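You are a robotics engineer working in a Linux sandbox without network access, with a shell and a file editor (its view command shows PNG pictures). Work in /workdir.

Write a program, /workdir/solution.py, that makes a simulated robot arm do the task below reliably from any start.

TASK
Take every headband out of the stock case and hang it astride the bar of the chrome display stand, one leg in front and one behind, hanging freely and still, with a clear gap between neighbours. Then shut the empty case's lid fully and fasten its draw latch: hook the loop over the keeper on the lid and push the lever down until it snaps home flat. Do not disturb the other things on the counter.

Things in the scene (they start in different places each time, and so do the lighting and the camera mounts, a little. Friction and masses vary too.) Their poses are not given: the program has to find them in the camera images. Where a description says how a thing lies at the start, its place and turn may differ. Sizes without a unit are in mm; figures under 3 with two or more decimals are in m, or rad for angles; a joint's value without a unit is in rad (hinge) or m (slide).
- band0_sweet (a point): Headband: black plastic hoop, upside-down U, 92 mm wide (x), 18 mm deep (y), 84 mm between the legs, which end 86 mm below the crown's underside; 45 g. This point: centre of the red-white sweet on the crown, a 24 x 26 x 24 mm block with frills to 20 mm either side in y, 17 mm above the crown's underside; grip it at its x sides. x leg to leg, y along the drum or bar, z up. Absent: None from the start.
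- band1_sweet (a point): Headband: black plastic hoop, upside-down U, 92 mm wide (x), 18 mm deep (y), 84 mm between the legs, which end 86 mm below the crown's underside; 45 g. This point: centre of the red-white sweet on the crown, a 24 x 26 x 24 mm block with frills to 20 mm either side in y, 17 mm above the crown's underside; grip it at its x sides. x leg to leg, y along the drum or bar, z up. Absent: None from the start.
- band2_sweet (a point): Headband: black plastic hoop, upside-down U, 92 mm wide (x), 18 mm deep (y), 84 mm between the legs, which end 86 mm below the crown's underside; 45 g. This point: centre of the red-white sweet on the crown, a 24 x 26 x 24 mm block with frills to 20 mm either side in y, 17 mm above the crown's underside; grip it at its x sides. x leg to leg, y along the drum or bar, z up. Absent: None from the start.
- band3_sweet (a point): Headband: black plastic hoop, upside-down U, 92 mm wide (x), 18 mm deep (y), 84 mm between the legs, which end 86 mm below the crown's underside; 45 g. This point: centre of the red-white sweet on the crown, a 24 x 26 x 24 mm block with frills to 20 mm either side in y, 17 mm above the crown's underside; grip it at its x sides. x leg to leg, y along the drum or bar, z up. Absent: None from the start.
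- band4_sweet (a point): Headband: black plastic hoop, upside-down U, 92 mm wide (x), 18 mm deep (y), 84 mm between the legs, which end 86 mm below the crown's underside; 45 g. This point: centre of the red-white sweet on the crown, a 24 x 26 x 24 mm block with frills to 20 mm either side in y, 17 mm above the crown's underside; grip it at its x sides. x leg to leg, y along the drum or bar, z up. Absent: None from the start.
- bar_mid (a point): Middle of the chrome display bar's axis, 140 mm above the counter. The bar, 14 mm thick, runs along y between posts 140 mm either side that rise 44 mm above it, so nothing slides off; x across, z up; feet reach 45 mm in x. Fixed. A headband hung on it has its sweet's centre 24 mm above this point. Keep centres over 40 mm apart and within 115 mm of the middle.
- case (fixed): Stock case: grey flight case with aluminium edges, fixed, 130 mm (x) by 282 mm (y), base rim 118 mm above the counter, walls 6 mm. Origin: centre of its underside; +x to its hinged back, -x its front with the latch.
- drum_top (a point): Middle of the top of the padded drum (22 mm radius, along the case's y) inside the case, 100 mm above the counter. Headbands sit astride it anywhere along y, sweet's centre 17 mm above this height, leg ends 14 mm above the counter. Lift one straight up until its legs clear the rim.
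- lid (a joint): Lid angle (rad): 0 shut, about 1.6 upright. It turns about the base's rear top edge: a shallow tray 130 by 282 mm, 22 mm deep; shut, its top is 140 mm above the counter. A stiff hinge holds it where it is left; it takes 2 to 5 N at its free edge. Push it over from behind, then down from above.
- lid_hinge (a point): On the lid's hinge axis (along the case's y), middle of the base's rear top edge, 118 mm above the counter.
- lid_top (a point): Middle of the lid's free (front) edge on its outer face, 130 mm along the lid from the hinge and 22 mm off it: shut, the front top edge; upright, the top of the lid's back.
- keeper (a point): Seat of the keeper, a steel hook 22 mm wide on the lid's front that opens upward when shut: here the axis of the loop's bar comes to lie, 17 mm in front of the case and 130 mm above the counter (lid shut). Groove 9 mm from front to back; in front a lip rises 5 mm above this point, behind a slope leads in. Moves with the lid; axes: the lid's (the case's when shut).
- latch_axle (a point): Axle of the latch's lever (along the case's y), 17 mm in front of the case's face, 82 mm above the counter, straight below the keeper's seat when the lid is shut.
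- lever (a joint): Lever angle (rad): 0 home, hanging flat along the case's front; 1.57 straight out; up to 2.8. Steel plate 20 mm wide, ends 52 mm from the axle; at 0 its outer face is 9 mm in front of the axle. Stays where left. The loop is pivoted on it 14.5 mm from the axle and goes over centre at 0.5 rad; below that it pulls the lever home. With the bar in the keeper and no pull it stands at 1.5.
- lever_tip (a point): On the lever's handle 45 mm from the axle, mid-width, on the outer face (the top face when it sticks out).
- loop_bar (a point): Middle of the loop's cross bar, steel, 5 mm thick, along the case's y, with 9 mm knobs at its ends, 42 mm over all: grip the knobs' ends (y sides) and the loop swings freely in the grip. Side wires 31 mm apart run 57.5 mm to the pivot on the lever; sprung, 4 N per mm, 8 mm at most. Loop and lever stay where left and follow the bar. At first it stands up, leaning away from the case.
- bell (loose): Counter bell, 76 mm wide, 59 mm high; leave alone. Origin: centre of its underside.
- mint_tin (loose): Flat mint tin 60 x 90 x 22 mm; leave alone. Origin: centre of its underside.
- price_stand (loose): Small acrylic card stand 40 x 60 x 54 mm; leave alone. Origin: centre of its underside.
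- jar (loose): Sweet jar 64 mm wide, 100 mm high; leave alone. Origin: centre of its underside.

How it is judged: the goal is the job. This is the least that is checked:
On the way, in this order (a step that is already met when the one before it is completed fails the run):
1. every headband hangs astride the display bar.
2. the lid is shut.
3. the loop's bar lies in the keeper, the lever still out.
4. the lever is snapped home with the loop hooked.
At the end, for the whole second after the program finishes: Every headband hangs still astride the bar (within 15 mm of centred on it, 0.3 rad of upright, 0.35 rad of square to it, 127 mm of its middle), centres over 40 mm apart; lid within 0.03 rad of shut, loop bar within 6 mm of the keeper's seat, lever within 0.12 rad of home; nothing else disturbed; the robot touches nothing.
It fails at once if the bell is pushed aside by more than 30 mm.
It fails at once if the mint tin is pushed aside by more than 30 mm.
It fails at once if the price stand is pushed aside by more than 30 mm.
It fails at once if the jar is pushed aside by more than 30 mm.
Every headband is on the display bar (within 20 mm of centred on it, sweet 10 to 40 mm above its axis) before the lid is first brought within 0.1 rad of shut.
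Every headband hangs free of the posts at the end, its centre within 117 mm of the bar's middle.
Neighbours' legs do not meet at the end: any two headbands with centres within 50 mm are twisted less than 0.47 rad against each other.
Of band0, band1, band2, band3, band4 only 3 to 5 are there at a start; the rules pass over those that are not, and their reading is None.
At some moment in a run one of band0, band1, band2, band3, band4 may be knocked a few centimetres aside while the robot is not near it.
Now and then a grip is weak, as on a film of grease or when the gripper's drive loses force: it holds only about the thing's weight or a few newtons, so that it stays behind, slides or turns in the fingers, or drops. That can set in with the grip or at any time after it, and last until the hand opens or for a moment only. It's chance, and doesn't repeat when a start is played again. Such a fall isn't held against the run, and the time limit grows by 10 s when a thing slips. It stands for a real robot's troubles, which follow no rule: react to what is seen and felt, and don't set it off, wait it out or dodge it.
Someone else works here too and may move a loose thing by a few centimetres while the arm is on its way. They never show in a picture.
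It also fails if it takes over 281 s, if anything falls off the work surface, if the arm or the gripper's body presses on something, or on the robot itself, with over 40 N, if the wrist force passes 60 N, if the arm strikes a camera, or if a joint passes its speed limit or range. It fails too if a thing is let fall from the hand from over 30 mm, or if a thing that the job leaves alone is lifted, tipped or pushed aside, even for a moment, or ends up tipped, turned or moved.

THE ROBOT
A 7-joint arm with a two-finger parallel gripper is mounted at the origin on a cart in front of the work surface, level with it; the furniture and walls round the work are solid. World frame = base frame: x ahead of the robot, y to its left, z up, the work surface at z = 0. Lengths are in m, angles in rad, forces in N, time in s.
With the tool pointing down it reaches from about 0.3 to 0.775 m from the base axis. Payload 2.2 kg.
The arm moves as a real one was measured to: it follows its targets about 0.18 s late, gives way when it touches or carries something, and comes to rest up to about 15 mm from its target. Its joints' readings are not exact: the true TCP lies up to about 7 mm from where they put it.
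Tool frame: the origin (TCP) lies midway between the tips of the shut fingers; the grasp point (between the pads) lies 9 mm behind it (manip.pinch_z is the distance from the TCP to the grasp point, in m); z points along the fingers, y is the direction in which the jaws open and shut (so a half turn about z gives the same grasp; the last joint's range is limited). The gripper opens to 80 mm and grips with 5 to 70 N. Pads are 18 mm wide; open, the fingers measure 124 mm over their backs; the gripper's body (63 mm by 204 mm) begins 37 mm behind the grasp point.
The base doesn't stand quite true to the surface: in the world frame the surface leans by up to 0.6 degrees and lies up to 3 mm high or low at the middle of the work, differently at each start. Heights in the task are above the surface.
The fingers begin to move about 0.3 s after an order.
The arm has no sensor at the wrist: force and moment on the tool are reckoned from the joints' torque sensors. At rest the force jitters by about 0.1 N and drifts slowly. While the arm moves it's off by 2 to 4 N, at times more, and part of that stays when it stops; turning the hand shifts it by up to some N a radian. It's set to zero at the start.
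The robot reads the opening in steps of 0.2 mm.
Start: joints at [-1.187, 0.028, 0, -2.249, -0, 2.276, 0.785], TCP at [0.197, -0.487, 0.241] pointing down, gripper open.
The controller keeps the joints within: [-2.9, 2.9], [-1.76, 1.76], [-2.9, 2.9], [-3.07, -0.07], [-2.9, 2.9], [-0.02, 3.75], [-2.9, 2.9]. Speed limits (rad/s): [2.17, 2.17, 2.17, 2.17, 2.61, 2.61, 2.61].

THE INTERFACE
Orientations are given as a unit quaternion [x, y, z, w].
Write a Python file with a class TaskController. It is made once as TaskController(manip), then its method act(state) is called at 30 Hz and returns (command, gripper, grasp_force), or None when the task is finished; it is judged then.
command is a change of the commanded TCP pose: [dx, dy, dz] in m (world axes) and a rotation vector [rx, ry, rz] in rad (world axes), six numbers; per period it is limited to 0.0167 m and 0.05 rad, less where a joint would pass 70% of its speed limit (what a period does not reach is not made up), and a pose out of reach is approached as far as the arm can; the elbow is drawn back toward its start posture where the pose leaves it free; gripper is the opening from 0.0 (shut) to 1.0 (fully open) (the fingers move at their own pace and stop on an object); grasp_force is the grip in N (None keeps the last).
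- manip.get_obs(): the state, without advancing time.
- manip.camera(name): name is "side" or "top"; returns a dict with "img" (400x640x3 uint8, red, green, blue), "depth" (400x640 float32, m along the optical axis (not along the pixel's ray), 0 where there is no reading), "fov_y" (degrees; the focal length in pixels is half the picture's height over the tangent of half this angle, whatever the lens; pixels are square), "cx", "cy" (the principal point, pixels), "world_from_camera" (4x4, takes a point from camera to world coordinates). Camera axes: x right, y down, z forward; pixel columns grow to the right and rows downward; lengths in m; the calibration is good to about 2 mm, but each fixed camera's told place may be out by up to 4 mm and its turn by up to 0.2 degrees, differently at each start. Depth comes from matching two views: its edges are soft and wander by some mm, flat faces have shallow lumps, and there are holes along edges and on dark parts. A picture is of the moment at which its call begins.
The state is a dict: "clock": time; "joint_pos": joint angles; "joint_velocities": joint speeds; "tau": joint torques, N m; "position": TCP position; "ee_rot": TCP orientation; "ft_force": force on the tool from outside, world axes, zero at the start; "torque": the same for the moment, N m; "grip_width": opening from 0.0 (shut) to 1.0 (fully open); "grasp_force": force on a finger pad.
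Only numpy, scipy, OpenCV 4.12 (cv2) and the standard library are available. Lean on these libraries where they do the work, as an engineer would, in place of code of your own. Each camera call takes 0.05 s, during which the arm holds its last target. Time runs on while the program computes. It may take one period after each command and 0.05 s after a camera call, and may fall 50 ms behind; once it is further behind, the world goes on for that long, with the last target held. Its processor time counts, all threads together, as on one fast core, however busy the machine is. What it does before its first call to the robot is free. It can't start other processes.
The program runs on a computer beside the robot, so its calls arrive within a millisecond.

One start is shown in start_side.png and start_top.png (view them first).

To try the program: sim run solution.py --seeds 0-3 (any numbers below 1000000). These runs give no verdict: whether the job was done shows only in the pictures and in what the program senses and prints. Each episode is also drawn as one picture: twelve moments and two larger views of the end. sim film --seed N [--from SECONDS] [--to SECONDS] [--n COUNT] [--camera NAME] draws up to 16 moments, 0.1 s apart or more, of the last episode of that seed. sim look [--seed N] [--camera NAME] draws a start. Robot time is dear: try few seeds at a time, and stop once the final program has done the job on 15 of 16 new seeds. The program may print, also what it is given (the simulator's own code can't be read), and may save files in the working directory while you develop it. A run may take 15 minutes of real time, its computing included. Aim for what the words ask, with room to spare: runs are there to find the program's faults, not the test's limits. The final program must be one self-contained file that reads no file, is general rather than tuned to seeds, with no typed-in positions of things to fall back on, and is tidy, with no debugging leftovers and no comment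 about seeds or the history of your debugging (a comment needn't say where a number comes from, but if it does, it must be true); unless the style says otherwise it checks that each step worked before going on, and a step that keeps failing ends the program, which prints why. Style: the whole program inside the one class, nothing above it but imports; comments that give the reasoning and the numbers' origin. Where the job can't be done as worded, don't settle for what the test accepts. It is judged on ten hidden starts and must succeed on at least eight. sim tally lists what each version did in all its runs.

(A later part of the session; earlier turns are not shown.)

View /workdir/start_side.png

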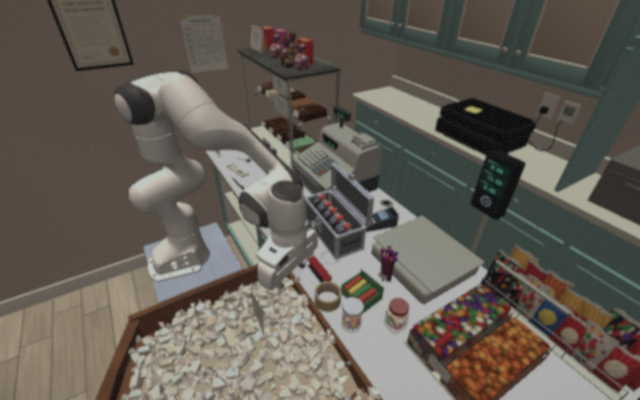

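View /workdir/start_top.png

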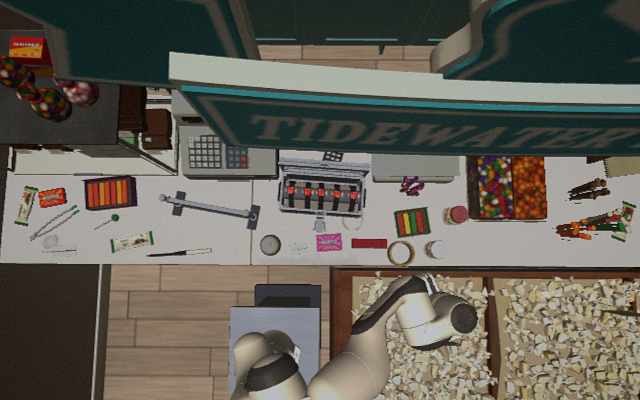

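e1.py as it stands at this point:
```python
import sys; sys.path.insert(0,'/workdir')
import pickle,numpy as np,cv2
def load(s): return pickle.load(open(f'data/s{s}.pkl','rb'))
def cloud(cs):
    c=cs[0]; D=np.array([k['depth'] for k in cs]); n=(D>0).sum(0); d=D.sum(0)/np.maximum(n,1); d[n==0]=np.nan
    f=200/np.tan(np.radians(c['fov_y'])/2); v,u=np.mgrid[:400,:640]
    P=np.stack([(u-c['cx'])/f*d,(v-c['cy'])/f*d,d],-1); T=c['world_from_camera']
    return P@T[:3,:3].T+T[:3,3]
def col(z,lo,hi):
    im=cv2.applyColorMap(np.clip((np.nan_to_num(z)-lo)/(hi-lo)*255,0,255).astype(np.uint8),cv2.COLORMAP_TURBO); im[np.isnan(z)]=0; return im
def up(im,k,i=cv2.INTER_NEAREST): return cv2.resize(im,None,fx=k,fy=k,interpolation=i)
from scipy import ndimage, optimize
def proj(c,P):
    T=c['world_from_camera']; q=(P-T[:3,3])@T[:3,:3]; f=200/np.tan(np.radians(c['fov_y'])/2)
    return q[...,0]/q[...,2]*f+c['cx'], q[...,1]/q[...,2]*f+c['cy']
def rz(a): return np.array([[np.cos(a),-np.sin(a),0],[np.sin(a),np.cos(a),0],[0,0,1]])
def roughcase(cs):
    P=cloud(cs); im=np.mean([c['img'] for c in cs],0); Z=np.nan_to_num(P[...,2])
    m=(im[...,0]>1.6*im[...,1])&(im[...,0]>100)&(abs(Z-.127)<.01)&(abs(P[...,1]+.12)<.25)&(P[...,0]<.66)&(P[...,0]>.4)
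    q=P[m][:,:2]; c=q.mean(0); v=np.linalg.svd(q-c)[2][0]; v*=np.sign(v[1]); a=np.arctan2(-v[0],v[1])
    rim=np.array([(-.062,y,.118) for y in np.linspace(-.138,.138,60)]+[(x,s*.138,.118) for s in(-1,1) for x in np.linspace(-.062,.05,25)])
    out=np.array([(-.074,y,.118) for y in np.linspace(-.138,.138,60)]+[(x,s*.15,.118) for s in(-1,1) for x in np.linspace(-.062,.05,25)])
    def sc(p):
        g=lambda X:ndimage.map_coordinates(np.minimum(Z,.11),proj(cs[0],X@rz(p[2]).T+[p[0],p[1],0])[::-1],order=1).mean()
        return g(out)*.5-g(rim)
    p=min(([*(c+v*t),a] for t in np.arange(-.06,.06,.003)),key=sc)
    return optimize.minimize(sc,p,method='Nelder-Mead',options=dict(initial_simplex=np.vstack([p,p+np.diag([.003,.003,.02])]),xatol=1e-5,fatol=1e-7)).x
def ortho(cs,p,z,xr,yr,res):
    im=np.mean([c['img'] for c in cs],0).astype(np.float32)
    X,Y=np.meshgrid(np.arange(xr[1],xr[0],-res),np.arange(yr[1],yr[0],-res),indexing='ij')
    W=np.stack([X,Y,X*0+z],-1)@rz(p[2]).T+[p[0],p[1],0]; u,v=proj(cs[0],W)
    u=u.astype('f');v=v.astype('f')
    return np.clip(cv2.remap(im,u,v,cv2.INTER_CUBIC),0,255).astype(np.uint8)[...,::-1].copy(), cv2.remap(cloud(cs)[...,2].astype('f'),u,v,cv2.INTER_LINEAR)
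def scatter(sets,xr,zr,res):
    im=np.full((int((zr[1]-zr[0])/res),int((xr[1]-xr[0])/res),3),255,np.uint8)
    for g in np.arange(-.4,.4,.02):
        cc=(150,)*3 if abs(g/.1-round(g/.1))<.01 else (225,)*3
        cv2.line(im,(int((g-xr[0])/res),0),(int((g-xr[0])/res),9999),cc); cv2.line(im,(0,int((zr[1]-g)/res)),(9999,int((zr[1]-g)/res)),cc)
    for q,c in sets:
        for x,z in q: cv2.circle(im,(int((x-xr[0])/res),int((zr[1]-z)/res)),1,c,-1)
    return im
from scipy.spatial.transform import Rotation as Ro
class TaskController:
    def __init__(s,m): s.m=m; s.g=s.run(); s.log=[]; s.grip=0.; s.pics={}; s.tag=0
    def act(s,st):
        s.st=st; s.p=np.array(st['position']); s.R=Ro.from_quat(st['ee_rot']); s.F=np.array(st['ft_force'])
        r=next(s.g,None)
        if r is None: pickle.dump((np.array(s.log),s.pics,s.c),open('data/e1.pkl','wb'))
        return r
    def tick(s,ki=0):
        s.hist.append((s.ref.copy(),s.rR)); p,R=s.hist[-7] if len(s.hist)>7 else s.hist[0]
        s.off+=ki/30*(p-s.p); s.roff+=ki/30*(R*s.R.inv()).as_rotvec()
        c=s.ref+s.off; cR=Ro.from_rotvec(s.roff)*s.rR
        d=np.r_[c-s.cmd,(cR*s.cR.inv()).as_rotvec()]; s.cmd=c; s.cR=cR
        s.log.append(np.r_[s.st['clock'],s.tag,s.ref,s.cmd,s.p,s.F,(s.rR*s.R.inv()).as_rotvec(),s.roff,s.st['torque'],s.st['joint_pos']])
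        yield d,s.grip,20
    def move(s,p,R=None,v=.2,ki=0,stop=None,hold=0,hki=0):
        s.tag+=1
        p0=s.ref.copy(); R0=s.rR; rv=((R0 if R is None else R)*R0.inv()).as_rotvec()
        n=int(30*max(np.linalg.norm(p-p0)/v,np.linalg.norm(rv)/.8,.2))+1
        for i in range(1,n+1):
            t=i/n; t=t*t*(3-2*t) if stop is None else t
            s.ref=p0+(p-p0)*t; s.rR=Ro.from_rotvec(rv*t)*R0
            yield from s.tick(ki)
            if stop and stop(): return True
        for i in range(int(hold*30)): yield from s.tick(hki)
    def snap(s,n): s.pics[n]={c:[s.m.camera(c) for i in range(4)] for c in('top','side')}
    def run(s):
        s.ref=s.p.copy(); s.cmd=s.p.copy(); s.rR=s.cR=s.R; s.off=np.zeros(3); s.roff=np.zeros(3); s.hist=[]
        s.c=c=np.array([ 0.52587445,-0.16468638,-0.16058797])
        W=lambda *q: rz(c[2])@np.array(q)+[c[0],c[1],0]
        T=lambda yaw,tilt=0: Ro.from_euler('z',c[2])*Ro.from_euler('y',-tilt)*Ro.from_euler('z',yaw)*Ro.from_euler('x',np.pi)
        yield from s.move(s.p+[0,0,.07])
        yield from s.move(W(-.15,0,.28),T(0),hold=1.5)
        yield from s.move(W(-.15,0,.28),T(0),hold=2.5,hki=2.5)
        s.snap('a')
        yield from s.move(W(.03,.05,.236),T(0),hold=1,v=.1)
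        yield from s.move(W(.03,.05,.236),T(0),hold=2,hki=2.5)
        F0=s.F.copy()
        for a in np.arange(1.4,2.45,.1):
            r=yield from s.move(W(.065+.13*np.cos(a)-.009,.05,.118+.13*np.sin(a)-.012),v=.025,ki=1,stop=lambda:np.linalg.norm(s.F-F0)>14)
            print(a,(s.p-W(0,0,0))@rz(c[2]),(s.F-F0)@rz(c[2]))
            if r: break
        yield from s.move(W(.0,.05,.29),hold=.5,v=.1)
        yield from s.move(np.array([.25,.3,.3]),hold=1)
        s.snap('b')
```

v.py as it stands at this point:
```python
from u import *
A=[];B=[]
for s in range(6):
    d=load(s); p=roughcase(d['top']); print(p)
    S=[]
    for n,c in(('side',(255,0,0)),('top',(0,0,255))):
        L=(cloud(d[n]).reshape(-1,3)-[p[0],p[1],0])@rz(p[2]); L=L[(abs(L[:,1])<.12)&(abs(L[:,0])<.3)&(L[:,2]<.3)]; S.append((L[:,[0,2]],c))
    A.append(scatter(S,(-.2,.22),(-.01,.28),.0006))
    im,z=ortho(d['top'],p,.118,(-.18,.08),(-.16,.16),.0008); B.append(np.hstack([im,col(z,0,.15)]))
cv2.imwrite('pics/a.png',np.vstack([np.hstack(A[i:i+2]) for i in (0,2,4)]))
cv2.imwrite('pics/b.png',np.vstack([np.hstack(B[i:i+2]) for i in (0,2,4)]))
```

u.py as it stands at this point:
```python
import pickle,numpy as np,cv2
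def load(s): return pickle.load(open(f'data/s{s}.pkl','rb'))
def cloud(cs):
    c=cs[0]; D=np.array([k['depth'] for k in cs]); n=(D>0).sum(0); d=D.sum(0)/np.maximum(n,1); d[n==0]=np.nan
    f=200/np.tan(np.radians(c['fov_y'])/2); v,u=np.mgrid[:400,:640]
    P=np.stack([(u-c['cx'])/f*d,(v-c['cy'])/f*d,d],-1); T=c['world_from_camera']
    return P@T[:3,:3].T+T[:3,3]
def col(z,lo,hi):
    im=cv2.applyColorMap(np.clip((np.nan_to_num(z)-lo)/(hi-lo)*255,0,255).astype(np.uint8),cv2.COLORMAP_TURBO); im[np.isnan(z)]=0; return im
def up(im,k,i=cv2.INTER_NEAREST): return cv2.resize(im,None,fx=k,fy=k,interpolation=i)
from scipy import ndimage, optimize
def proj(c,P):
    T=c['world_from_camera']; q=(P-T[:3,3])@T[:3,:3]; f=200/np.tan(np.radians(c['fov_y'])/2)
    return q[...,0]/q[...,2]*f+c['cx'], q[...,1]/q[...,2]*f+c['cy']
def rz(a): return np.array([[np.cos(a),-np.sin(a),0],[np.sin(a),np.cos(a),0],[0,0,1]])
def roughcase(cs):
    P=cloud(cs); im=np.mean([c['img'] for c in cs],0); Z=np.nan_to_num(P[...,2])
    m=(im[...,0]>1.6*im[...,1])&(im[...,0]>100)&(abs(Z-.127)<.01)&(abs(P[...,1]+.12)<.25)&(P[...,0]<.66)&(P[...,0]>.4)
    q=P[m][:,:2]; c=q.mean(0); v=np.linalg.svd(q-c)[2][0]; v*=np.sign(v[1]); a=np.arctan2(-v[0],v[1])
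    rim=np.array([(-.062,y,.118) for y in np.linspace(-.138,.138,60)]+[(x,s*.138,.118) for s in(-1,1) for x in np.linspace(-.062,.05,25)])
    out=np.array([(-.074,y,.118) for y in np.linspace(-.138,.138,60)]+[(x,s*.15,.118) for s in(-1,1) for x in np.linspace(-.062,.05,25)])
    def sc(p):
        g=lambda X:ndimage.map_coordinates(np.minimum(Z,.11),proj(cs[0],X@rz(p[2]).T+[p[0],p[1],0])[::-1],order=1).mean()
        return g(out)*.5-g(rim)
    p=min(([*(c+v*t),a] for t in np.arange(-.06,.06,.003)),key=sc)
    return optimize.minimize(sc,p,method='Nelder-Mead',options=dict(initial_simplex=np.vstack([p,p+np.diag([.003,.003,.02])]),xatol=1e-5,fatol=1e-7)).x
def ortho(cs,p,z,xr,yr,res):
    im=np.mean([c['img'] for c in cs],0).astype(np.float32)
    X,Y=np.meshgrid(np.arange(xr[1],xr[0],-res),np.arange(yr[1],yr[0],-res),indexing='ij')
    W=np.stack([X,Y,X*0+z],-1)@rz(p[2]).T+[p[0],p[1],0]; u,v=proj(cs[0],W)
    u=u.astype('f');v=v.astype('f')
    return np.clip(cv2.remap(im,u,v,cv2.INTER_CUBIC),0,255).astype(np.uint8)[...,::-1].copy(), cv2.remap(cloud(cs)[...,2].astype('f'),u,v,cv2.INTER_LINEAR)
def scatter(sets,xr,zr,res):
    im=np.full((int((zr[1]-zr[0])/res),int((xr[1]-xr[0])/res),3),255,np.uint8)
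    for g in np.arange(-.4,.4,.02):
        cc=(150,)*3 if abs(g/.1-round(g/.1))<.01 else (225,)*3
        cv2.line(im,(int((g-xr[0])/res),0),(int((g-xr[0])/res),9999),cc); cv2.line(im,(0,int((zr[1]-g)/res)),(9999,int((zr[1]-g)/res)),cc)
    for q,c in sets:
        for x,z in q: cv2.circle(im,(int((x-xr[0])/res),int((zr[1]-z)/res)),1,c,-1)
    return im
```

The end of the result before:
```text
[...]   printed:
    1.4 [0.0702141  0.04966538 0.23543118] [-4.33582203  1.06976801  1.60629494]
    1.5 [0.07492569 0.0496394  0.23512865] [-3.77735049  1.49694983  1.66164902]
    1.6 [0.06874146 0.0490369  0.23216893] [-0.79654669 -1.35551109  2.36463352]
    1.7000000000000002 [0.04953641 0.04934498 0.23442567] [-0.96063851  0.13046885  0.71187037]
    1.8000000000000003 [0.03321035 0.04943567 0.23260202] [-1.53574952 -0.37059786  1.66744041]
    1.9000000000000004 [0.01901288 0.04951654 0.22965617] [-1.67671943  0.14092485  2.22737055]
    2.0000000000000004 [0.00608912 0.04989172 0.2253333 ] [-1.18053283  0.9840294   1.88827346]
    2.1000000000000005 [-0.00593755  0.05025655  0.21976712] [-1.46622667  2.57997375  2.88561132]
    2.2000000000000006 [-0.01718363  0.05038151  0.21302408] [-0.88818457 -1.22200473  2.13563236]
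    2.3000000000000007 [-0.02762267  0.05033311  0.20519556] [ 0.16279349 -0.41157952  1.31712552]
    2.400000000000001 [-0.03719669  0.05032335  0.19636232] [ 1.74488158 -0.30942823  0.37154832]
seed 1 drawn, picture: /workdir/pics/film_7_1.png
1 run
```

```bash
cd /workdir; sed -i 's/\.065+\.13\*np.cos(a)/.065-.13*np.cos(a)/' e1.py; sim run e1.py --seeds 1
cat >> u.py <<'E'
def plot(t,panels,fn,marks=(),W=1700,H=260):
    out=[]
    for name,Y in panels:
        Y=np.asarray(Y).reshape(len(t),-1); im=np.full((H,W,3),255,np.uint8); lo,hi=np.nanmin(Y),np.nanmax(Y); hi+=1e-9
        X=lambda a:((a-t[0])/(t[-1]-t[0])*(W-70)+60); V=lambda y:(H-15-(y-lo)/(hi-lo)*(H-30))
        def st(r):
            e=10**np.floor(np.log10(r)); return e*min(k for k in(1,2,5,10) if k*e>=r)
        q=st((hi-lo)/10)
        for g in np.arange(np.ceil(lo/q),hi/q)*q: cv2.line(im,(60,int(V(g))),(W,int(V(g))),(220,)*3); cv2.putText(im,'%g'%round(g,4),(0,int(V(g))+4),0,.4,0)
        q=st((t[-1]-t[0])/30)
        for g in np.arange(np.ceil(t[0]/q),t[-1]/q)*q: cv2.line(im,(int(X(g)),0),(int(X(g)),H),(220,)*3); cv2.putText(im,'%g'%g,(int(X(g)),H-2),0,.4,0)
        for m in marks: cv2.line(im,(int(X(m)),0),(int(X(m)),H),(150,200,255))
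        for y,c in zip(Y.T,[(0,0,255),(0,160,0),(255,0,0),(0,0,0),(200,0,200),(0,160,200)]): cv2.polylines(im,[np.c_[X(t),V(y)].astype(np.int32)],False,c)
        cv2.putText(im,name,(70,14),0,.5,0); out.append(im)
    cv2.imwrite(fn,np.vstack(out))
E
cat > v.py <<'E'
from u import *
L,pics,c=pickle.load(open('data/e1.pkl','rb')); t=L[:,0]
ref=L[np.maximum(np.arange(len(L))-6,0),2:5]
plot(t,[('pos-ref',(L[:,8:11]-ref)*1e3),('off',(L[:,5:8]-L[:,2:5])*1e3),('F',L[:,11:14]),('roterr',L[:,14:17]),('roff',L[:,17:20])],'pics/a.png',t[1:][np.diff(L[:,1])>0])
A=[]
for k in 'ab':
    S=[]
    for n,cc in(('side',(255,0,0)),('top',(0,0,255))):
        Q=(cloud(pics[k][n]).reshape(-1,3)-[c[0],c[1],0])@rz(c[2]); Q=Q[(abs(Q[:,1])<.12)&(abs(Q[:,0])<.3)&(Q[:,2]<.4)]; S.append((Q[:,[0,2]],cc))
    A.append(np.hstack([scatter(S,(-.22,.26),(-.01,.41),.0006)[:699],up(pics[k]['side'][0]['img'][60:293,200:440,::-1],3,cv2.INTER_CUBIC)]))
cv2.imwrite('pics/b.png',np.vstack(A))
E
python3 v.py
```

View /workdir/pics/a.png

View /workdir/pics/b.png

```text
seed 1: ran (21.2 s)
  peaks (forces smoothed over 0.04 s; joint_speed as a share of its limit): {'wrist_N': 7.13, 'joint_speed': 0.22}
  printed:
    1.4 [0.03174748 0.04966916 0.23528143] [-0.05878715  0.00473293 -0.01311354]
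    1.5 [0.03840917 0.04987294 0.23746355] [-0.8126912   1.5352821   0.02999006]
    1.6 [0.05335216 0.04972766 0.23664974] [-0.98574085  1.12926937  2.25536555]
    1.7000000000000002 [0.06490871 0.04965949 0.23643462] [-4.67770634  2.20880229  0.31369538]
    1.8000000000000003 [0.07757639 0.04964182 0.23579631] [-12.63117347   0.95291855   6.99725465]
seed 1 drawn, picture: /workdir/pics/film_8_1.png
1 run
```

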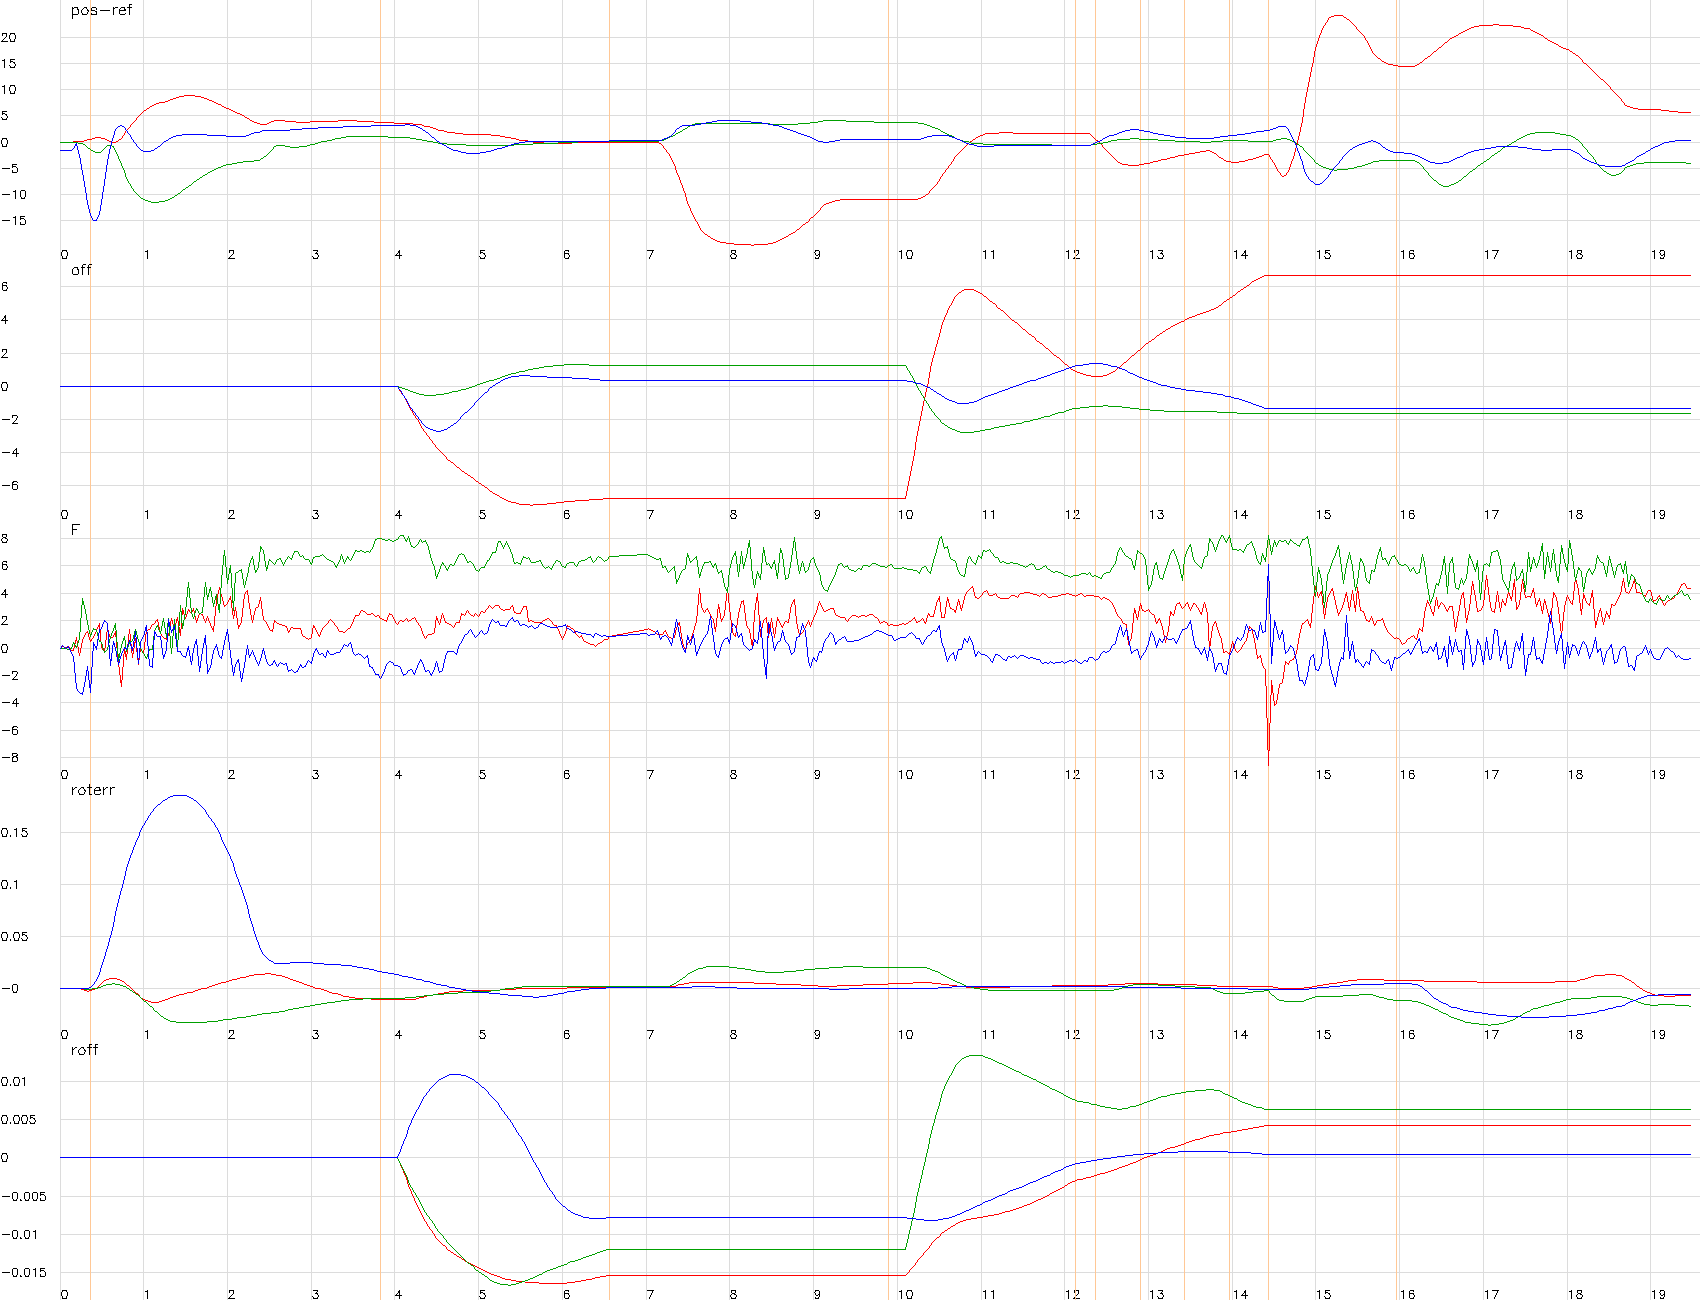

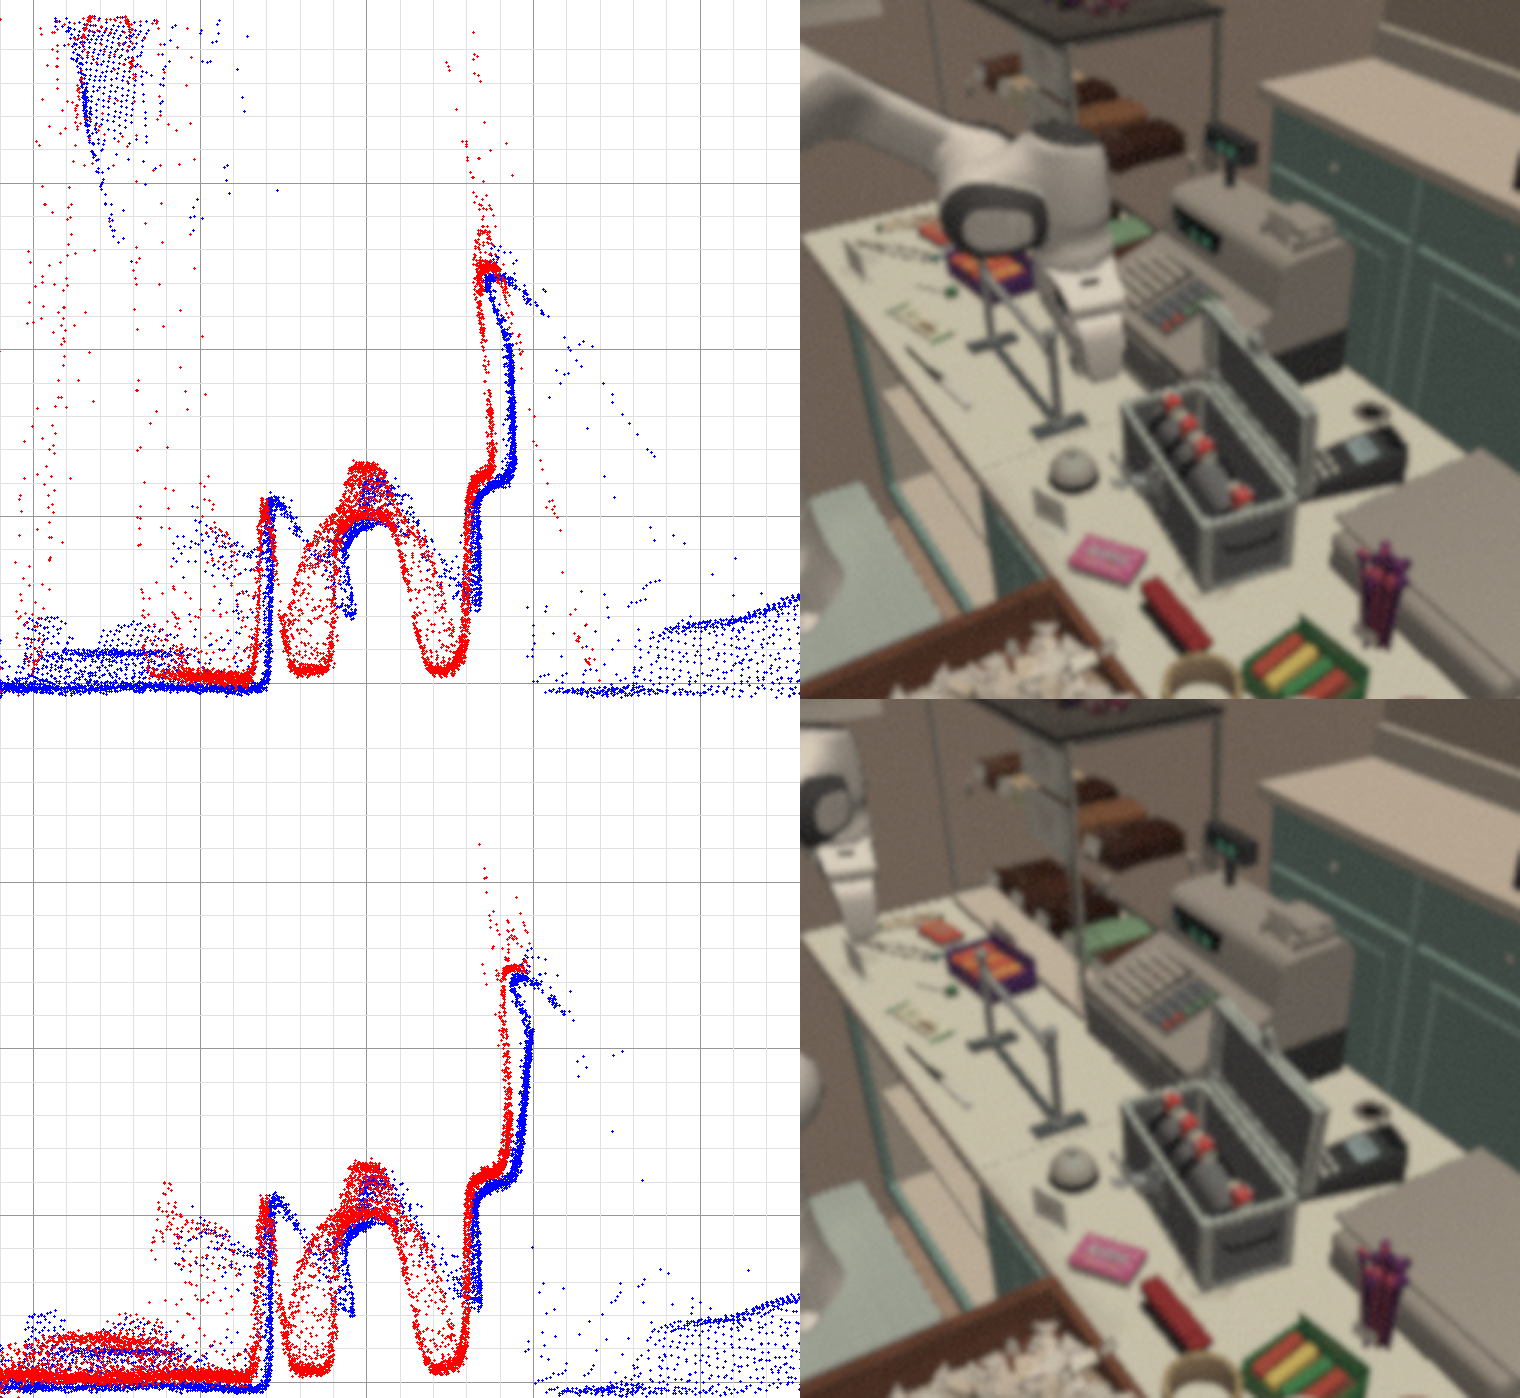

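```bash
cd /workdir; cat > solution.py <<'E'
from collections import deque

import cv2
import numpy as np
from scipy import ndimage, optimize
from scipy.spatial.transform import Rotation


class TaskController:
    """Hang the headbands on the stand, shut the case and latch it."""

    DT = 1 / 30
    STROKE = 0.080

    RIM = 0.118
    FRONT_WALL = -0.062
    END_WALL = 0.138
    HINGE = np.array([0.065, 0.0, 0.118])
    SEAT = np.array([-0.082, 0.0, 0.130])
    AXLE = np.array([-0.082, 0.0, 0.082])
    BAR = 0.140
    SWEET = 0.024
    SWEET_ON_DRUM = 0.117
    SWEET_ON_BAR = 0.164
    CARRY = 0.305
    JAWS_X, JAWS_Y = np.pi / 2, 0.0

    class Failed(Exception):
        """A step did not work."""

    class Frame:
        def __init__(self, origin, turn):
            self.origin, self.turn = np.array(origin, float), turn

        def world(self, p):
            return np.asarray(p) @ self.turn.as_matrix().T + self.origin

        def local(self, p):
            return (np.asarray(p) - self.origin) @ self.turn.as_matrix()

        def moved(self, shift, yaw=0.0):
            return type(self)(self.world(shift), self.turn * Rotation.from_euler("z", yaw))

        def tool(self, jaws, lean=0.0):
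            return self.turn * Rotation.from_euler("YZX", [-lean, jaws, np.pi])

    class View:
        def __init__(self, shots):
            first = shots[0]
            self.pose = np.asarray(first["world_from_camera"])
            rows, cols = first["depth"].shape
            self.focal = rows / 2 / np.tan(np.radians(first["fov_y"]) / 2)
            self.centre = np.array([first["cx"], first["cy"]])
            self.rgb = sum(s["img"].astype(np.float32) for s in shots) / len(shots)
            count = sum((s["depth"] > 0).astype(np.float32) for s in shots)
            depth = sum(s["depth"] for s in shots) / np.maximum(count, 1)
            self.valid = count > 0
            pixels = np.dstack(np.meshgrid(np.arange(cols), np.arange(rows)))
            self.points = self.pose[:3, 3] + self.ray(pixels) * depth[..., None]

        def ray(self, pixel):
            return (pixel - self.centre) / self.focal @ self.pose[:3, :2].T + self.pose[:3, 2]

        def sample(self, image, points):
            q = (points - self.pose[:3, 3]) @ self.pose[:3, :3]
            pixel = q[..., :2] / q[..., 2:] * self.focal + self.centre
            return ndimage.map_coordinates(image, [pixel[..., 1], pixel[..., 0]], order=1)

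        def heights(self, counter):
            return np.where(self.valid, counter.local(self.points)[..., 2], 0.0)

    def __init__(self, manip):
        self.manip = manip
        self.opening, self.grip_force = self.STROKE, 30.0
        self.forces = deque(maxlen=3)
        self.script = self.run()

    def act(self, state):
        self.clock = state["clock"]
        self.joints = np.array(state["joint_pos"])
        self.pos = np.array(state["position"])
        self.rot = Rotation.from_quat(state["ee_rot"])
        self.width = state["grip_width"] * self.STROKE
        self.forces.append(np.array(state["ft_force"]))
        self.force = np.mean(self.forces, axis=0)
        return next(self.script, None)

    # ---------------------------------------------------------------- the job

    def run(self):
        self.start_servo()
        try:
            self.survey()
            yield from self.feel_case()
            yield from self.open_lid_wide()
            yield from self.feel_bar()
            yield from self.hang_all()
        except self.Failed as why:
            print(f"Stopped at {self.clock:.0f} s: {why}")

    # ---------------------------------------------------------------- seeing

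    def look(self, shots=4, camera="top"):
        return self.View([self.manip.camera(camera) for _ in range(shots)])

    def survey(self):
        view = self.look(10)
        self.counter = self.find_counter(view)
        self.case_seen = self.find_case(view)
        self.stand_seen = self.find_stand(view)
        self.first_view = view
        self.count = len(self.on_drum(self.find_sweets(view)))

    @staticmethod
    def in_reach(p):
        return (p[..., 0] > 0.25) & (np.hypot(p[..., 0], p[..., 1]) < 0.80)

    def find_counter(self, view):
        p = view.points[view.valid & self.in_reach(view.points)]
        p = p[np.abs(p[:, 2]) < 0.02][::4]
        rows = np.c_[p[:, :2], np.ones(len(p))]
        a, b, c = optimize.least_squares(lambda k: rows @ k - p[:, 2], [0, 0, np.median(p[:, 2])],
                                         loss="cauchy", f_scale=0.0015).x
        return self.Frame([0, 0, c], Rotation.from_rotvec([b, -a, 0]))

    @staticmethod
    def lines(*segments):
        return np.vstack([np.linspace(a, b, int(np.linalg.norm(np.subtract(a, b)) / 0.004) + 1)
                          for a, b in segments])

    def match_plan(self, view, low, high, solid, empty, name):
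        cell, half, corner = 0.005, 40, np.array([0.0, -1.0])
        p = self.counter.local(view.points[view.valid & self.in_reach(view.points)])
        p = p[(p[:, 2] > low) & (p[:, 2] < high)]
        plan = np.zeros((200, 400), np.float32)
        plan[tuple(np.rint((p[:, :2] - corner) / cell).astype(int).T)] = 1
        best = (-1.0, None)
        for yaw in np.arange(-1.2, 1.2, 0.03):
            kernel = np.zeros((2 * half + 1,) * 2, np.float32)
            turn = Rotation.from_euler("z", yaw).as_matrix()[:2, :2]
            for part, sign in ((solid, 1), (empty, -1)):
                cells = np.rint(part @ turn.T / cell).astype(int) + half
                np.add.at(kernel, tuple(cells.T), sign / len(part))
            _, score, _, (j, i) = cv2.minMaxLoc(cv2.filter2D(plan, -1, kernel))
            if score > best[0]:
                best = (score, self.counter.moved([*(corner + cell * np.array([i, j])), 0], yaw))
        self.score = best[0]
        if best[0] < 0.5:
            raise self.Failed(f"the {name} is not in the picture")
        return best[1]

    @staticmethod
    def refine(frame, score):
        def place(k):
            return frame.moved([k[0], k[1], 0], k[2])
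        simplex = np.vstack([np.zeros(3), np.diag([0.003, 0.003, 0.02])])
        fit = optimize.minimize(lambda k: -score(place(k)), np.zeros(3), method="Nelder-Mead",
                                options=dict(initial_simplex=simplex, xatol=1e-4, fatol=1e-6))
        return place(fit.x)

    def find_case(self, view):
        def outline(grow):
            x, y = self.FRONT_WALL - grow, self.END_WALL + grow
            return self.lines(((0.04, -y), (x, -y)), ((x, -y), (x, y)), ((x, y), (0.04, y)))
        drum = self.lines(*(((x, -0.13), (x, 0.13)) for x in (-0.008, 0.008)))
        gap = self.lines(((-0.045, -0.12), (-0.045, 0.12)))
        rough = self.match_plan(view, 0.08, 0.14, np.vstack([outline(0), drum]),
                                np.vstack([outline(0.015), gap]), "case")
        heights = np.minimum(view.heights(self.counter), 0.11)

        def level(frame, grow):
            return view.sample(heights, frame.world(np.insert(outline(grow), 2, self.RIM, 1))).mean()
        return self.refine(rough, lambda frame: level(frame, 0) - 0.5 * level(frame, 0.012))

    def find_stand(self, view):
        bar = self.lines(((0, -0.145), (0, 0.145)))
        around = self.lines(*(((x, -0.15), (x, 0.15)) for x in (-0.025, 0.025)),
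                            *(((0, 0.16 * s), (0, 0.19 * s)) for s in (-1, 1)))
        rough = self.match_plan(view, 0.12, 0.20, bar, around, "display stand")
        heights = view.heights(self.counter)
        p = rough.local(view.points)
        near = view.valid & (np.abs(p[..., 0]) < 0.02) & (np.abs(heights - 0.18) < 0.018)
        posts = [p[near & (np.abs(p[..., 1] - y) < 0.035)] for y in (-0.14, 0.14)]
        if min(map(len, posts)) < 3:
            raise self.Failed("the display stand's posts are not in the picture")
        right, left = (post.mean(axis=0) * [1, 1, 0] for post in posts)
        self.span = np.linalg.norm(left - right)
        return rough.moved((left + right) / 2, np.arctan2(right[0] - left[0], left[1] - right[1]))

    def find_sweets(self, view):
        r, g, b = np.moveaxis(view.rgb, 2, 0)
        red = (r > 1.45 * g) & (r > 1.45 * b) & (r > 70) & (b < g + 0.12 * r)
        labels, _ = ndimage.label(red)
        heights = view.heights(self.counter)
        sweets = []
        for n, box in enumerate(ndimage.find_objects(labels), 1):
            blob = ndimage.binary_fill_holes(labels[box] == n)
            if not 18 <= blob.sum() <= 130:
                continue
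            row, col = ndimage.center_of_mass(blob)
            top = np.percentile(heights[box][blob], 70)
            eye = self.counter.local(view.pose[:3, 3])
            ray = self.counter.turn.inv().apply(view.ray(np.array([col + box[1].start, row + box[0].start])))
            p = eye + ray * (top - 0.008 - eye[2]) / ray[2]
            p[2] = top - self.SWEET / 2
            if self.in_reach(p) and top < 0.26:
                sweets.append(self.counter.world(p))
        return np.reshape(sweets, (-1, 3))

    def on_drum(self, sweets):
        p = self.case_seen.local(sweets)
        p = p[(np.abs(p - [0, 0, self.SWEET_ON_DRUM]) < [0.035, 0.135, 0.015]).all(axis=1)]
        return p[np.argsort(p[:, 1])]

    def on_bar(self, sweets):
        p = self.stand_seen.local(sweets)
        p = p[(np.abs(p - [0, 0, self.SWEET_ON_BAR]) < [0.03, 0.14, 0.015]).all(axis=1)]
        return p[np.argsort(p[:, 1])]

    # ---------------------------------------------------------------- moving

    def start_servo(self):
        self.goal, self.goal_rot = self.pos.copy(), self.rot
        self.sent, self.sent_rot = self.pos.copy(), self.rot
        self.trail = deque([(self.goal, self.goal_rot)], maxlen=7)
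        self.trim = np.zeros(6)
        self.boost = np.zeros(6)

    def tick(self, servo=True):
        self.trail.append((self.goal, self.goal_rot))
        if servo:
            due, due_rot = self.trail[0]
            error = np.r_[np.clip(due - self.pos, -0.008, 0.008),
                          np.clip((due_rot * self.rot.inv()).as_rotvec(), -0.03, 0.03)]
            bound = np.repeat([0.025, 0.08], 3)
            self.trim = np.clip(self.trim + 3.5 * self.DT * error, -bound, bound)
            self.boost = 0.8 * error
        extra = self.trim + self.boost
        step = self.goal + extra[:3] - self.sent
        turn = (Rotation.from_rotvec(extra[3:]) * self.goal_rot * self.sent_rot.inv()).as_rotvec()
        step /= max(1, np.linalg.norm(step) / 0.0165)
        turn /= max(1, np.linalg.norm(turn) / 0.049)
        self.sent, self.sent_rot = self.sent + step, Rotation.from_rotvec(turn) * self.sent_rot
        yield np.r_[step, turn], self.opening / self.STROKE, self.grip_force

    def wait(self, seconds, servo=True):
        for _ in range(round(seconds / self.DT)):
            yield from self.tick(servo)

    def stay(self):
        self.goal = self.pos.copy()
        self.trail.clear()

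    def move(self, goal, rot=None, speed=0.25, limit=25.0):
        start, start_rot, rest = self.goal, self.goal_rot, self.force
        turn = np.zeros(3) if rot is None else (rot * start_rot.inv()).as_rotvec()
        length = np.linalg.norm(goal - start)
        seconds = max(length / speed, np.linalg.norm(turn) / 0.9, np.sqrt(6 * length / 1.2), 0.1)
        for t in np.linspace(0, 1, int(seconds / self.DT) + 2)[1:]:
            s = t * t * (3 - 2 * t)
            self.goal = start + s * (goal - start)
            self.goal_rot = Rotation.from_rotvec(s * turn) * start_rot
            yield from self.tick()
            if np.linalg.norm(self.force - rest) > limit:
                self.stay()
                self.trim[:] = 0
                raise self.Failed("the hand ran into something")

    def settle(self, tolerance=0.001, seconds=1.5):
        calm = 0
        for _ in range(round(seconds / self.DT)):
            yield from self.tick()
            calm = calm + 1 if np.linalg.norm(self.goal - self.pos) < tolerance else 0
            if calm >= 3:
                return

    def touch(self, goal, force=7.0, speed=0.02):
        start, rest = self.goal, self.force
        length = np.linalg.norm(goal - start)
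        ahead = (goal - start) / length
        trims = deque(maxlen=10)
        for s in np.arange(0, length + 0.3 * speed, speed * self.DT):
            self.goal = start + ahead * min(s, length)
            trims.append(self.trim)
            yield from self.tick()
            if (rest - self.force) @ ahead > force:
                self.stay()
                self.trim = self.trim - np.r_[ahead * (self.trim[:3] @ ahead), 0, 0, 0]
                return self.pos.copy()
        return None

    def jaws(self, opening, force=30.0, servo=True):
        self.opening, self.grip_force = opening, force
        yield from self.wait(0.35, servo)
        widths = deque(maxlen=5)
        for _ in range(60):
            yield from self.tick(servo)
            widths.append(self.width)
            if abs(self.width - opening) < 0.001 or (len(widths) == 5 and np.ptp(widths) < 0.0003):
                return

    def rise(self, height, speed=0.25):
        yield from self.move(np.r_[self.goal[:2], max(height, self.goal[2])], speed=speed, limit=40.0)

    def tcp_for(self, grasp_point, rot):
        return grasp_point + rot.apply([0, 0, self.manip.pinch_z])

    # ---------------------------------------------------------------- feeling

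    def pinch(self, frame, spot, jaws, thickness):
        self.opening = thickness + 0.030
        above = frame.world(np.add(spot, [0, 0, 0.035]))
        yield from self.move(above, frame.tool(jaws))
        yield from self.settle(0.003)
        yield from self.move(frame.world(spot), speed=0.05, limit=12.0)
        yield from self.settle(0.002)
        yield from self.jaws(0.0, 45.0, servo=False)
        found, width = frame.local(self.pos), self.width
        self.stay()
        yield from self.jaws(thickness + 0.020, servo=False)
        yield from self.rise(above[2])
        if abs(width - thickness) > 0.005:
            raise self.Failed(f"pinched {width * 1000:.0f} mm")
        return found

    def feel_case(self):
        case = self.case_seen
        yield from self.move(case.world([-0.09, -0.09, 0.25]), case.tool(-self.JAWS_X))
        a = yield from self.pinch(case, [self.FRONT_WALL, -0.085, 0.104], -self.JAWS_X, 0.006)
        b = yield from self.pinch(case, [self.FRONT_WALL, 0.085, 0.104], -self.JAWS_X, 0.006)
        case = case.moved([(a[0] + b[0]) / 2 - self.FRONT_WALL, 0, 0], np.arctan2(a[0] - b[0], b[1] - a[1]))
        self.opening = 0.0
        yield from self.move(case.world([self.FRONT_WALL, 0.085, self.RIM + 0.016]))
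        yield from self.jaws(0.0)
        rim = yield from self.touch(case.world([self.FRONT_WALL, 0.085, self.RIM - 0.02]))
        if rim is None:
            raise self.Failed("did not feel the case's rim")
        case = case.moved([0, 0, case.local(rim)[2] - self.RIM])
        yield from self.rise(rim[2] + 0.025)
        end = yield from self.pinch(case, [-0.036, self.END_WALL, 0.106], self.JAWS_Y, 0.006)
        self.case = case.moved([0, end[1] - self.END_WALL, 0])

    def feel_bar(self):
        stand = self.Frame(self.stand_seen.origin + self.case.origin - self.case_seen.origin, self.stand_seen.turn)
        yield from self.move(stand.world([0, -0.085, 0.24]), stand.tool(self.JAWS_X))
        a = yield from self.pinch(stand, [0, -0.085, self.BAR - 0.009], self.JAWS_X, 0.014)
        b = yield from self.pinch(stand, [0, 0.085, self.BAR - 0.009], self.JAWS_X, 0.014)
        self.stand = stand.moved([(a[0] + b[0]) / 2, 0, 0], np.arctan2(a[0] - b[0], b[1] - a[1]))
        yield from self.rise(0.23)

    # ---------------------------------------------------------------- headbands

    def open_lid_wide(self):
        self.opening = 0.0
        yield from self.move(self.case.world([0.02, 0.05, 0.236]))
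        yield from self.move(self.case.world([0.04, 0.05, 0.236]))
        stop = yield from self.touch(self.case.world([0.11, 0.05, 0.234]), 13.0, 0.03)
        yield from self.move(self.case.world([0.0, 0.06, 0.26]))

    def hang_all(self):
        pitch = min(0.07, 0.204 / (self.count - 1))
        for slot in pitch * (np.arange(self.count) - (self.count - 1) / 2)[::-1]:
            sweet = self.on_drum(self.find_sweets(self.look()))[-1]
            yield from self.take_from_drum(sweet)
            yield from self.hang(slot)

    def take_from_drum(self, sweet):
        def pose(x, z, lean):
            rot = self.case.tool(self.JAWS_X, lean)
            return self.tcp_for(self.case.world([x, sweet[1], z]), rot), rot
        self.opening = 0.052
        yield from self.move(*pose(-0.055, 0.23, 0.36))
        yield from self.move(*pose(-0.009, 0.145, 0.36), speed=0.12, limit=15.0)
        yield from self.settle(0.0015)
        yield from self.move(*pose(-0.009, 0.117, 0.36), speed=0.04, limit=12.0)
        yield from self.settle(0.0015, 0.6)
        self.opening, self.grip_force = 0.030, 8.0
        yield from self.wait(0.2)
        yield from self.move(*pose(-0.018, 0.117, 0.26), speed=0.02)
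        yield from self.jaws(0.0, 30.0)
        self.check_held()
        yield from self.move(*pose(-0.020, 0.25, 0.26), speed=0.10, limit=15.0)
        yield from self.move(*pose(-0.040, self.CARRY, 0.2))
        self.check_held()

    def check_held(self):
        if abs(self.width - self.SWEET) > 0.004:
            raise self.Failed(f"the sweet is not in the jaws (they are {self.width * 1000:.0f} mm apart)")

    def hang(self, slot):
        rot = self.stand.tool(self.JAWS_X)

        def at(z):
            return self.tcp_for(self.stand.world([0, slot, z]), rot)
        yield from self.move(at(self.CARRY), rot)
        self.check_held()
        yield from self.move(at(self.SWEET_ON_BAR + 0.018), speed=0.15, limit=15.0)
        yield from self.settle()
        yield from self.touch(at(self.SWEET_ON_BAR - 0.012), 5.0)
        yield from self.wait(0.2)
        yield from self.jaws(0.05)
        yield from self.rise(0.23)
E
cat > hooks.py <<'E'

import pickle as _pk, inspect as _ins
_Base = TaskController
class TaskController(_Base):
    SNAP = ()
    def __init__(s, m):
        s.L=[]; s.EV=[]; s.PICS=[]; s.depth_=0; s.ID=None
        np.set_printoptions(precision=4,suppress=True,linewidth=170)
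        super().__init__(m)
    def ev(s,*a): s.EV.append((s.clock,'  '*s.depth_+' '.join(str(x) for x in a)))
    def look(s,shots=4,camera='top',tag=''):
        sh=[s.manip.camera(camera) for _ in range(shots)]
        if s.ID is None: s.ID='%06d'%(int(abs(sh[0]['world_from_camera'][0,3])*1e9)%1000000); print('ID',s.ID)
        v=s.View(sh); n=sum((k['depth']>0).astype(np.float32) for k in sh)
        s.PICS.append((s.clock,camera,tag,dict(sh[0],img=np.rint(v.rgb).astype(np.uint8),depth=sum(k['depth'] for k in sh)/np.maximum(n,1))))
        s.ev('look',len(s.PICS)-1,camera,tag)
        return v
    def save(s):
        fr={k:(v.origin,v.turn.as_quat()) for k,v in vars(s).items() if isinstance(v,s.Frame)}
        _pk.dump(dict(L=np.array(s.L),EV=s.EV,PICS=s.PICS,fr=fr),open('data/id%s.pkl'%s.ID,'wb'))
    def act(s,st):
        try: r=super().act(st)
        except Exception: s.save(); raise
        s.L.append(np.r_[s.clock,s.goal,s.sent,s.pos,st['ft_force'],s.width,st['grasp_force'],(s.goal_rot*s.rot.inv()).as_rotvec(),s.joints,st['torque']])
        if r is None:
            v=s.look(tag='end'); s.look(camera='side',tag='end')
            try: print('bar',np.round(s.on_bar(s.find_sweets(v))*1e3).tolist())
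            except Exception as e: print(e)
            s.save()
        return r
def _wrap(n,f):
    def fmt(s,x):
        if isinstance(x,(Rotation,s.View)) or callable(x): return '.'
        if isinstance(x,s.Frame): return 'F%s %.3f'%(x.origin,x.turn.as_rotvec()[2])
        return str(x).replace('\n','')[:220]
    def where(s):
        k='stand' if s.pos[1]>.08 else 'case'; fr=getattr(s,k,None) or getattr(s,k+'_seen',None)
        return '' if fr is None else '@%s %s w%.1f F%s'%(k,np.round(fr.local(s.pos)*1e3,1),s.width*1e3,np.round(fr.turn.inv().apply(s.force),1))
    if _ins.isgeneratorfunction(f):
        def g(s,*a,**k):
            big=n not in('move','settle','touch','jaws','rise','sweep')
            if big: s.ev('>',n,*[fmt(s,x) for x in a])
            s.depth_+=1
            try: r=yield from f(s,*a,**k)
            except s.Failed as e:
                s.depth_-=1; s.ev('!!',n,e,where(s))
                if big and not getattr(e,'seen',0): e.seen=1; print('!! %.1f'%s.clock,n,e,where(s))
                raise
            s.depth_-=1; s.ev('<',n,'' if r is None else fmt(s,r),where(s))
            if n in s.SNAP: s.look(2,'side',n)
            return r
    else:
        def g(s,*a,**k):
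            r=f(s,*a,**k); s.ev('=',n,fmt(s,r)); return r
    return g
for _n,_f in list(vars(_Base).items()):
    if _ins.isfunction(_f) and ((_ins.isgeneratorfunction(_f) and _n not in('tick','wait','run','rise')) or _n.startswith(('find_','on_','plan_','see_')) and _n!='find_sweets'):
        setattr(TaskController,_n,_wrap(_n,_f))
E
cat > go.sh <<'E'
#!/bin/bash
# usage: go.sh seeds [extra.py]
cd /workdir; cat solution.py hooks.py $2 > dev.py; sim run dev.py --seeds $1 | tee data/out.txt
awk '/^seed [0-9]+:/{s=$2; sub(":","",s)} /^ *ID /{print "mv data/id"$2".pkl data/r"s".pkl"}' data/out.txt | sh
E
chmod +x go.sh
cat > ev.py <<'E'
import sys; from u import *
from solution import TaskController as TC, Rotation
def run(s):
    d=pickle.load(open(f'data/r{s}.pkl','rb')); d['fr']={k:TC.Frame(o,Rotation.from_quat(q)) for k,(o,q) in d['fr'].items()}; return d
if __name__=='__main__':
    d=run(sys.argv[1]); a,b=(float(x) for x in sys.argv[2:4])
    for t,e in d['EV']:
        if a<=t<=b and (len(sys.argv)<5 or not any('< '+k in e for k in('move','settle'))): print('%.1f'%t,e)
    L=d['L']; ref=L[np.maximum(np.arange(len(L))-6,0),1:4]; m=(L[:,0]>=a)&(L[:,0]<=b); L=L[m]; ref=ref[m]; c=d['fr'].get('case',d['fr']['case_seen']); R=c.turn.as_matrix()
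    plot(L[:,0],[('pos',c.local(L[:,7:10])*1e3),('pos-ref',(L[:,7:10]-ref)@R*1e3),('off',(L[:,4:7]-L[:,1:4])@R*1e3),('F',L[:,10:13]@R),('grip',L[:,13:15]*[1e3,1])],'pics/a.png')
E
cat > t.py <<'E'
from u import *; import time
from solution import TaskController as TC
np.set_printoptions(precision=4,suppress=True)
for s in range(6):
    d=load(s); t=TC(None); t.look=lambda *a,**k:TC.View(d['top']); t0=time.time(); t.survey()
    print(s,time.time()-t0,t.case_seen.origin,t.case_seen.turn.as_rotvec(),t.stand_seen.origin,t.stand_seen.turn.as_rotvec()[2],t.score,t.span); t.find_case(t.first_view); print(t.score)
    print(np.round(t.case_seen.local(t.find_sweets(t.first_view))*1e3,1).tolist())
E
python3 t.py
```

```text
0 1.6855661869049072 [ 0.549  -0.2022 -0.0014] [ 0.0054 -0.0007 -0.1149] [0.4736 0.2676 0.001 ] 0.1121298842419049 0.9863013625144958 0.2792741060273746
0.9572893977165222
[[62.2, 314.0, 118.1], [4.4, 103.5, 114.8], [3.2, 47.6, 115.9], [4.7, -1.5, 114.3], [4.9, -60.1, 114.2], [3.8, -103.0, 117.0], [-240.1, 675.7, 0.6]]
1 1.2688794136047363 [ 0.5247 -0.1644  0.002 ] [ 0.0013  0.0096 -0.1614] [0.4538 0.2595 0.0036] -0.04922821647768751 1.0 0.2792529482401185
0.9679869413375854
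[[66.7, 282.6, 131.4], [3.5, 107.9, 115.5], [3.7, 49.4, 113.4], [2.8, -1.5, 112.0], [3.1, -112.5, 116.0]]
2 1.7483067512512207 [ 0.5621 -0.1704  0.0019] [ 0.0078  0.0005 -0.2586] [0.4595 0.2733 0.0053] -0.212582235984915 1.0 0.27826997226909644
0.9960629940032959
[[30.1, 289.2, 136.1], [10.4, 285.1, 121.3], [4.5, 110.6, 115.2], [4.4, 2.2, 115.9], [2.5, -104.7, 114.7]]
3 1.76906156539917 [ 0.5302 -0.2091  0.0011] [ 0.0002 -0.0092  0.0209] [ 0.602  -0.2145  0.0018] 0.026583590346457665 0.9821428656578064 0.25970842537028954
0.9881889820098877
[[2.4, -53.8, 115.8], [2.1, -113.0, 114.9], [2.4, -0.8, 115.5], [0.8, 56.3, 115.4], [-133.4, 704.8, 1.8]]
4 1.7649240493774414 [ 0.5528 -0.1767 -0.0005] [-0.0015  0.0059 -0.1116] [ 0.5036  0.3137 -0.0008] -0.16664218359236288 1.0 0.279198432821112
0.9842519760131836
[[2.1, 105.9, 114.7], [3.1, 57.2, 113.3], [4.6, 3.6, 112.0], [3.2, -50.5, 114.9], [-75.4, -282.0, 24.1]]
5 1.6870863437652588 [ 0.5403 -0.1768 -0.0033] [ 0.0086  0.0024 -0.4025] [0.4505 0.2437 0.0004] -0.2378524390487586 0.9392530918121338 0.2768501838120305
0.9550624489784241
[[4.8, 305.9, 125.2], [-14.5, 297.5, 120.1], [4.9, 108.5, 115.6], [3.6, 48.8, 116.6], [4.3, -1.7, 115.0], [3.4, -49.1, 117.1], [2.8, -101.6, 115.8], [25.9, -288.1, 23.4]]
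```

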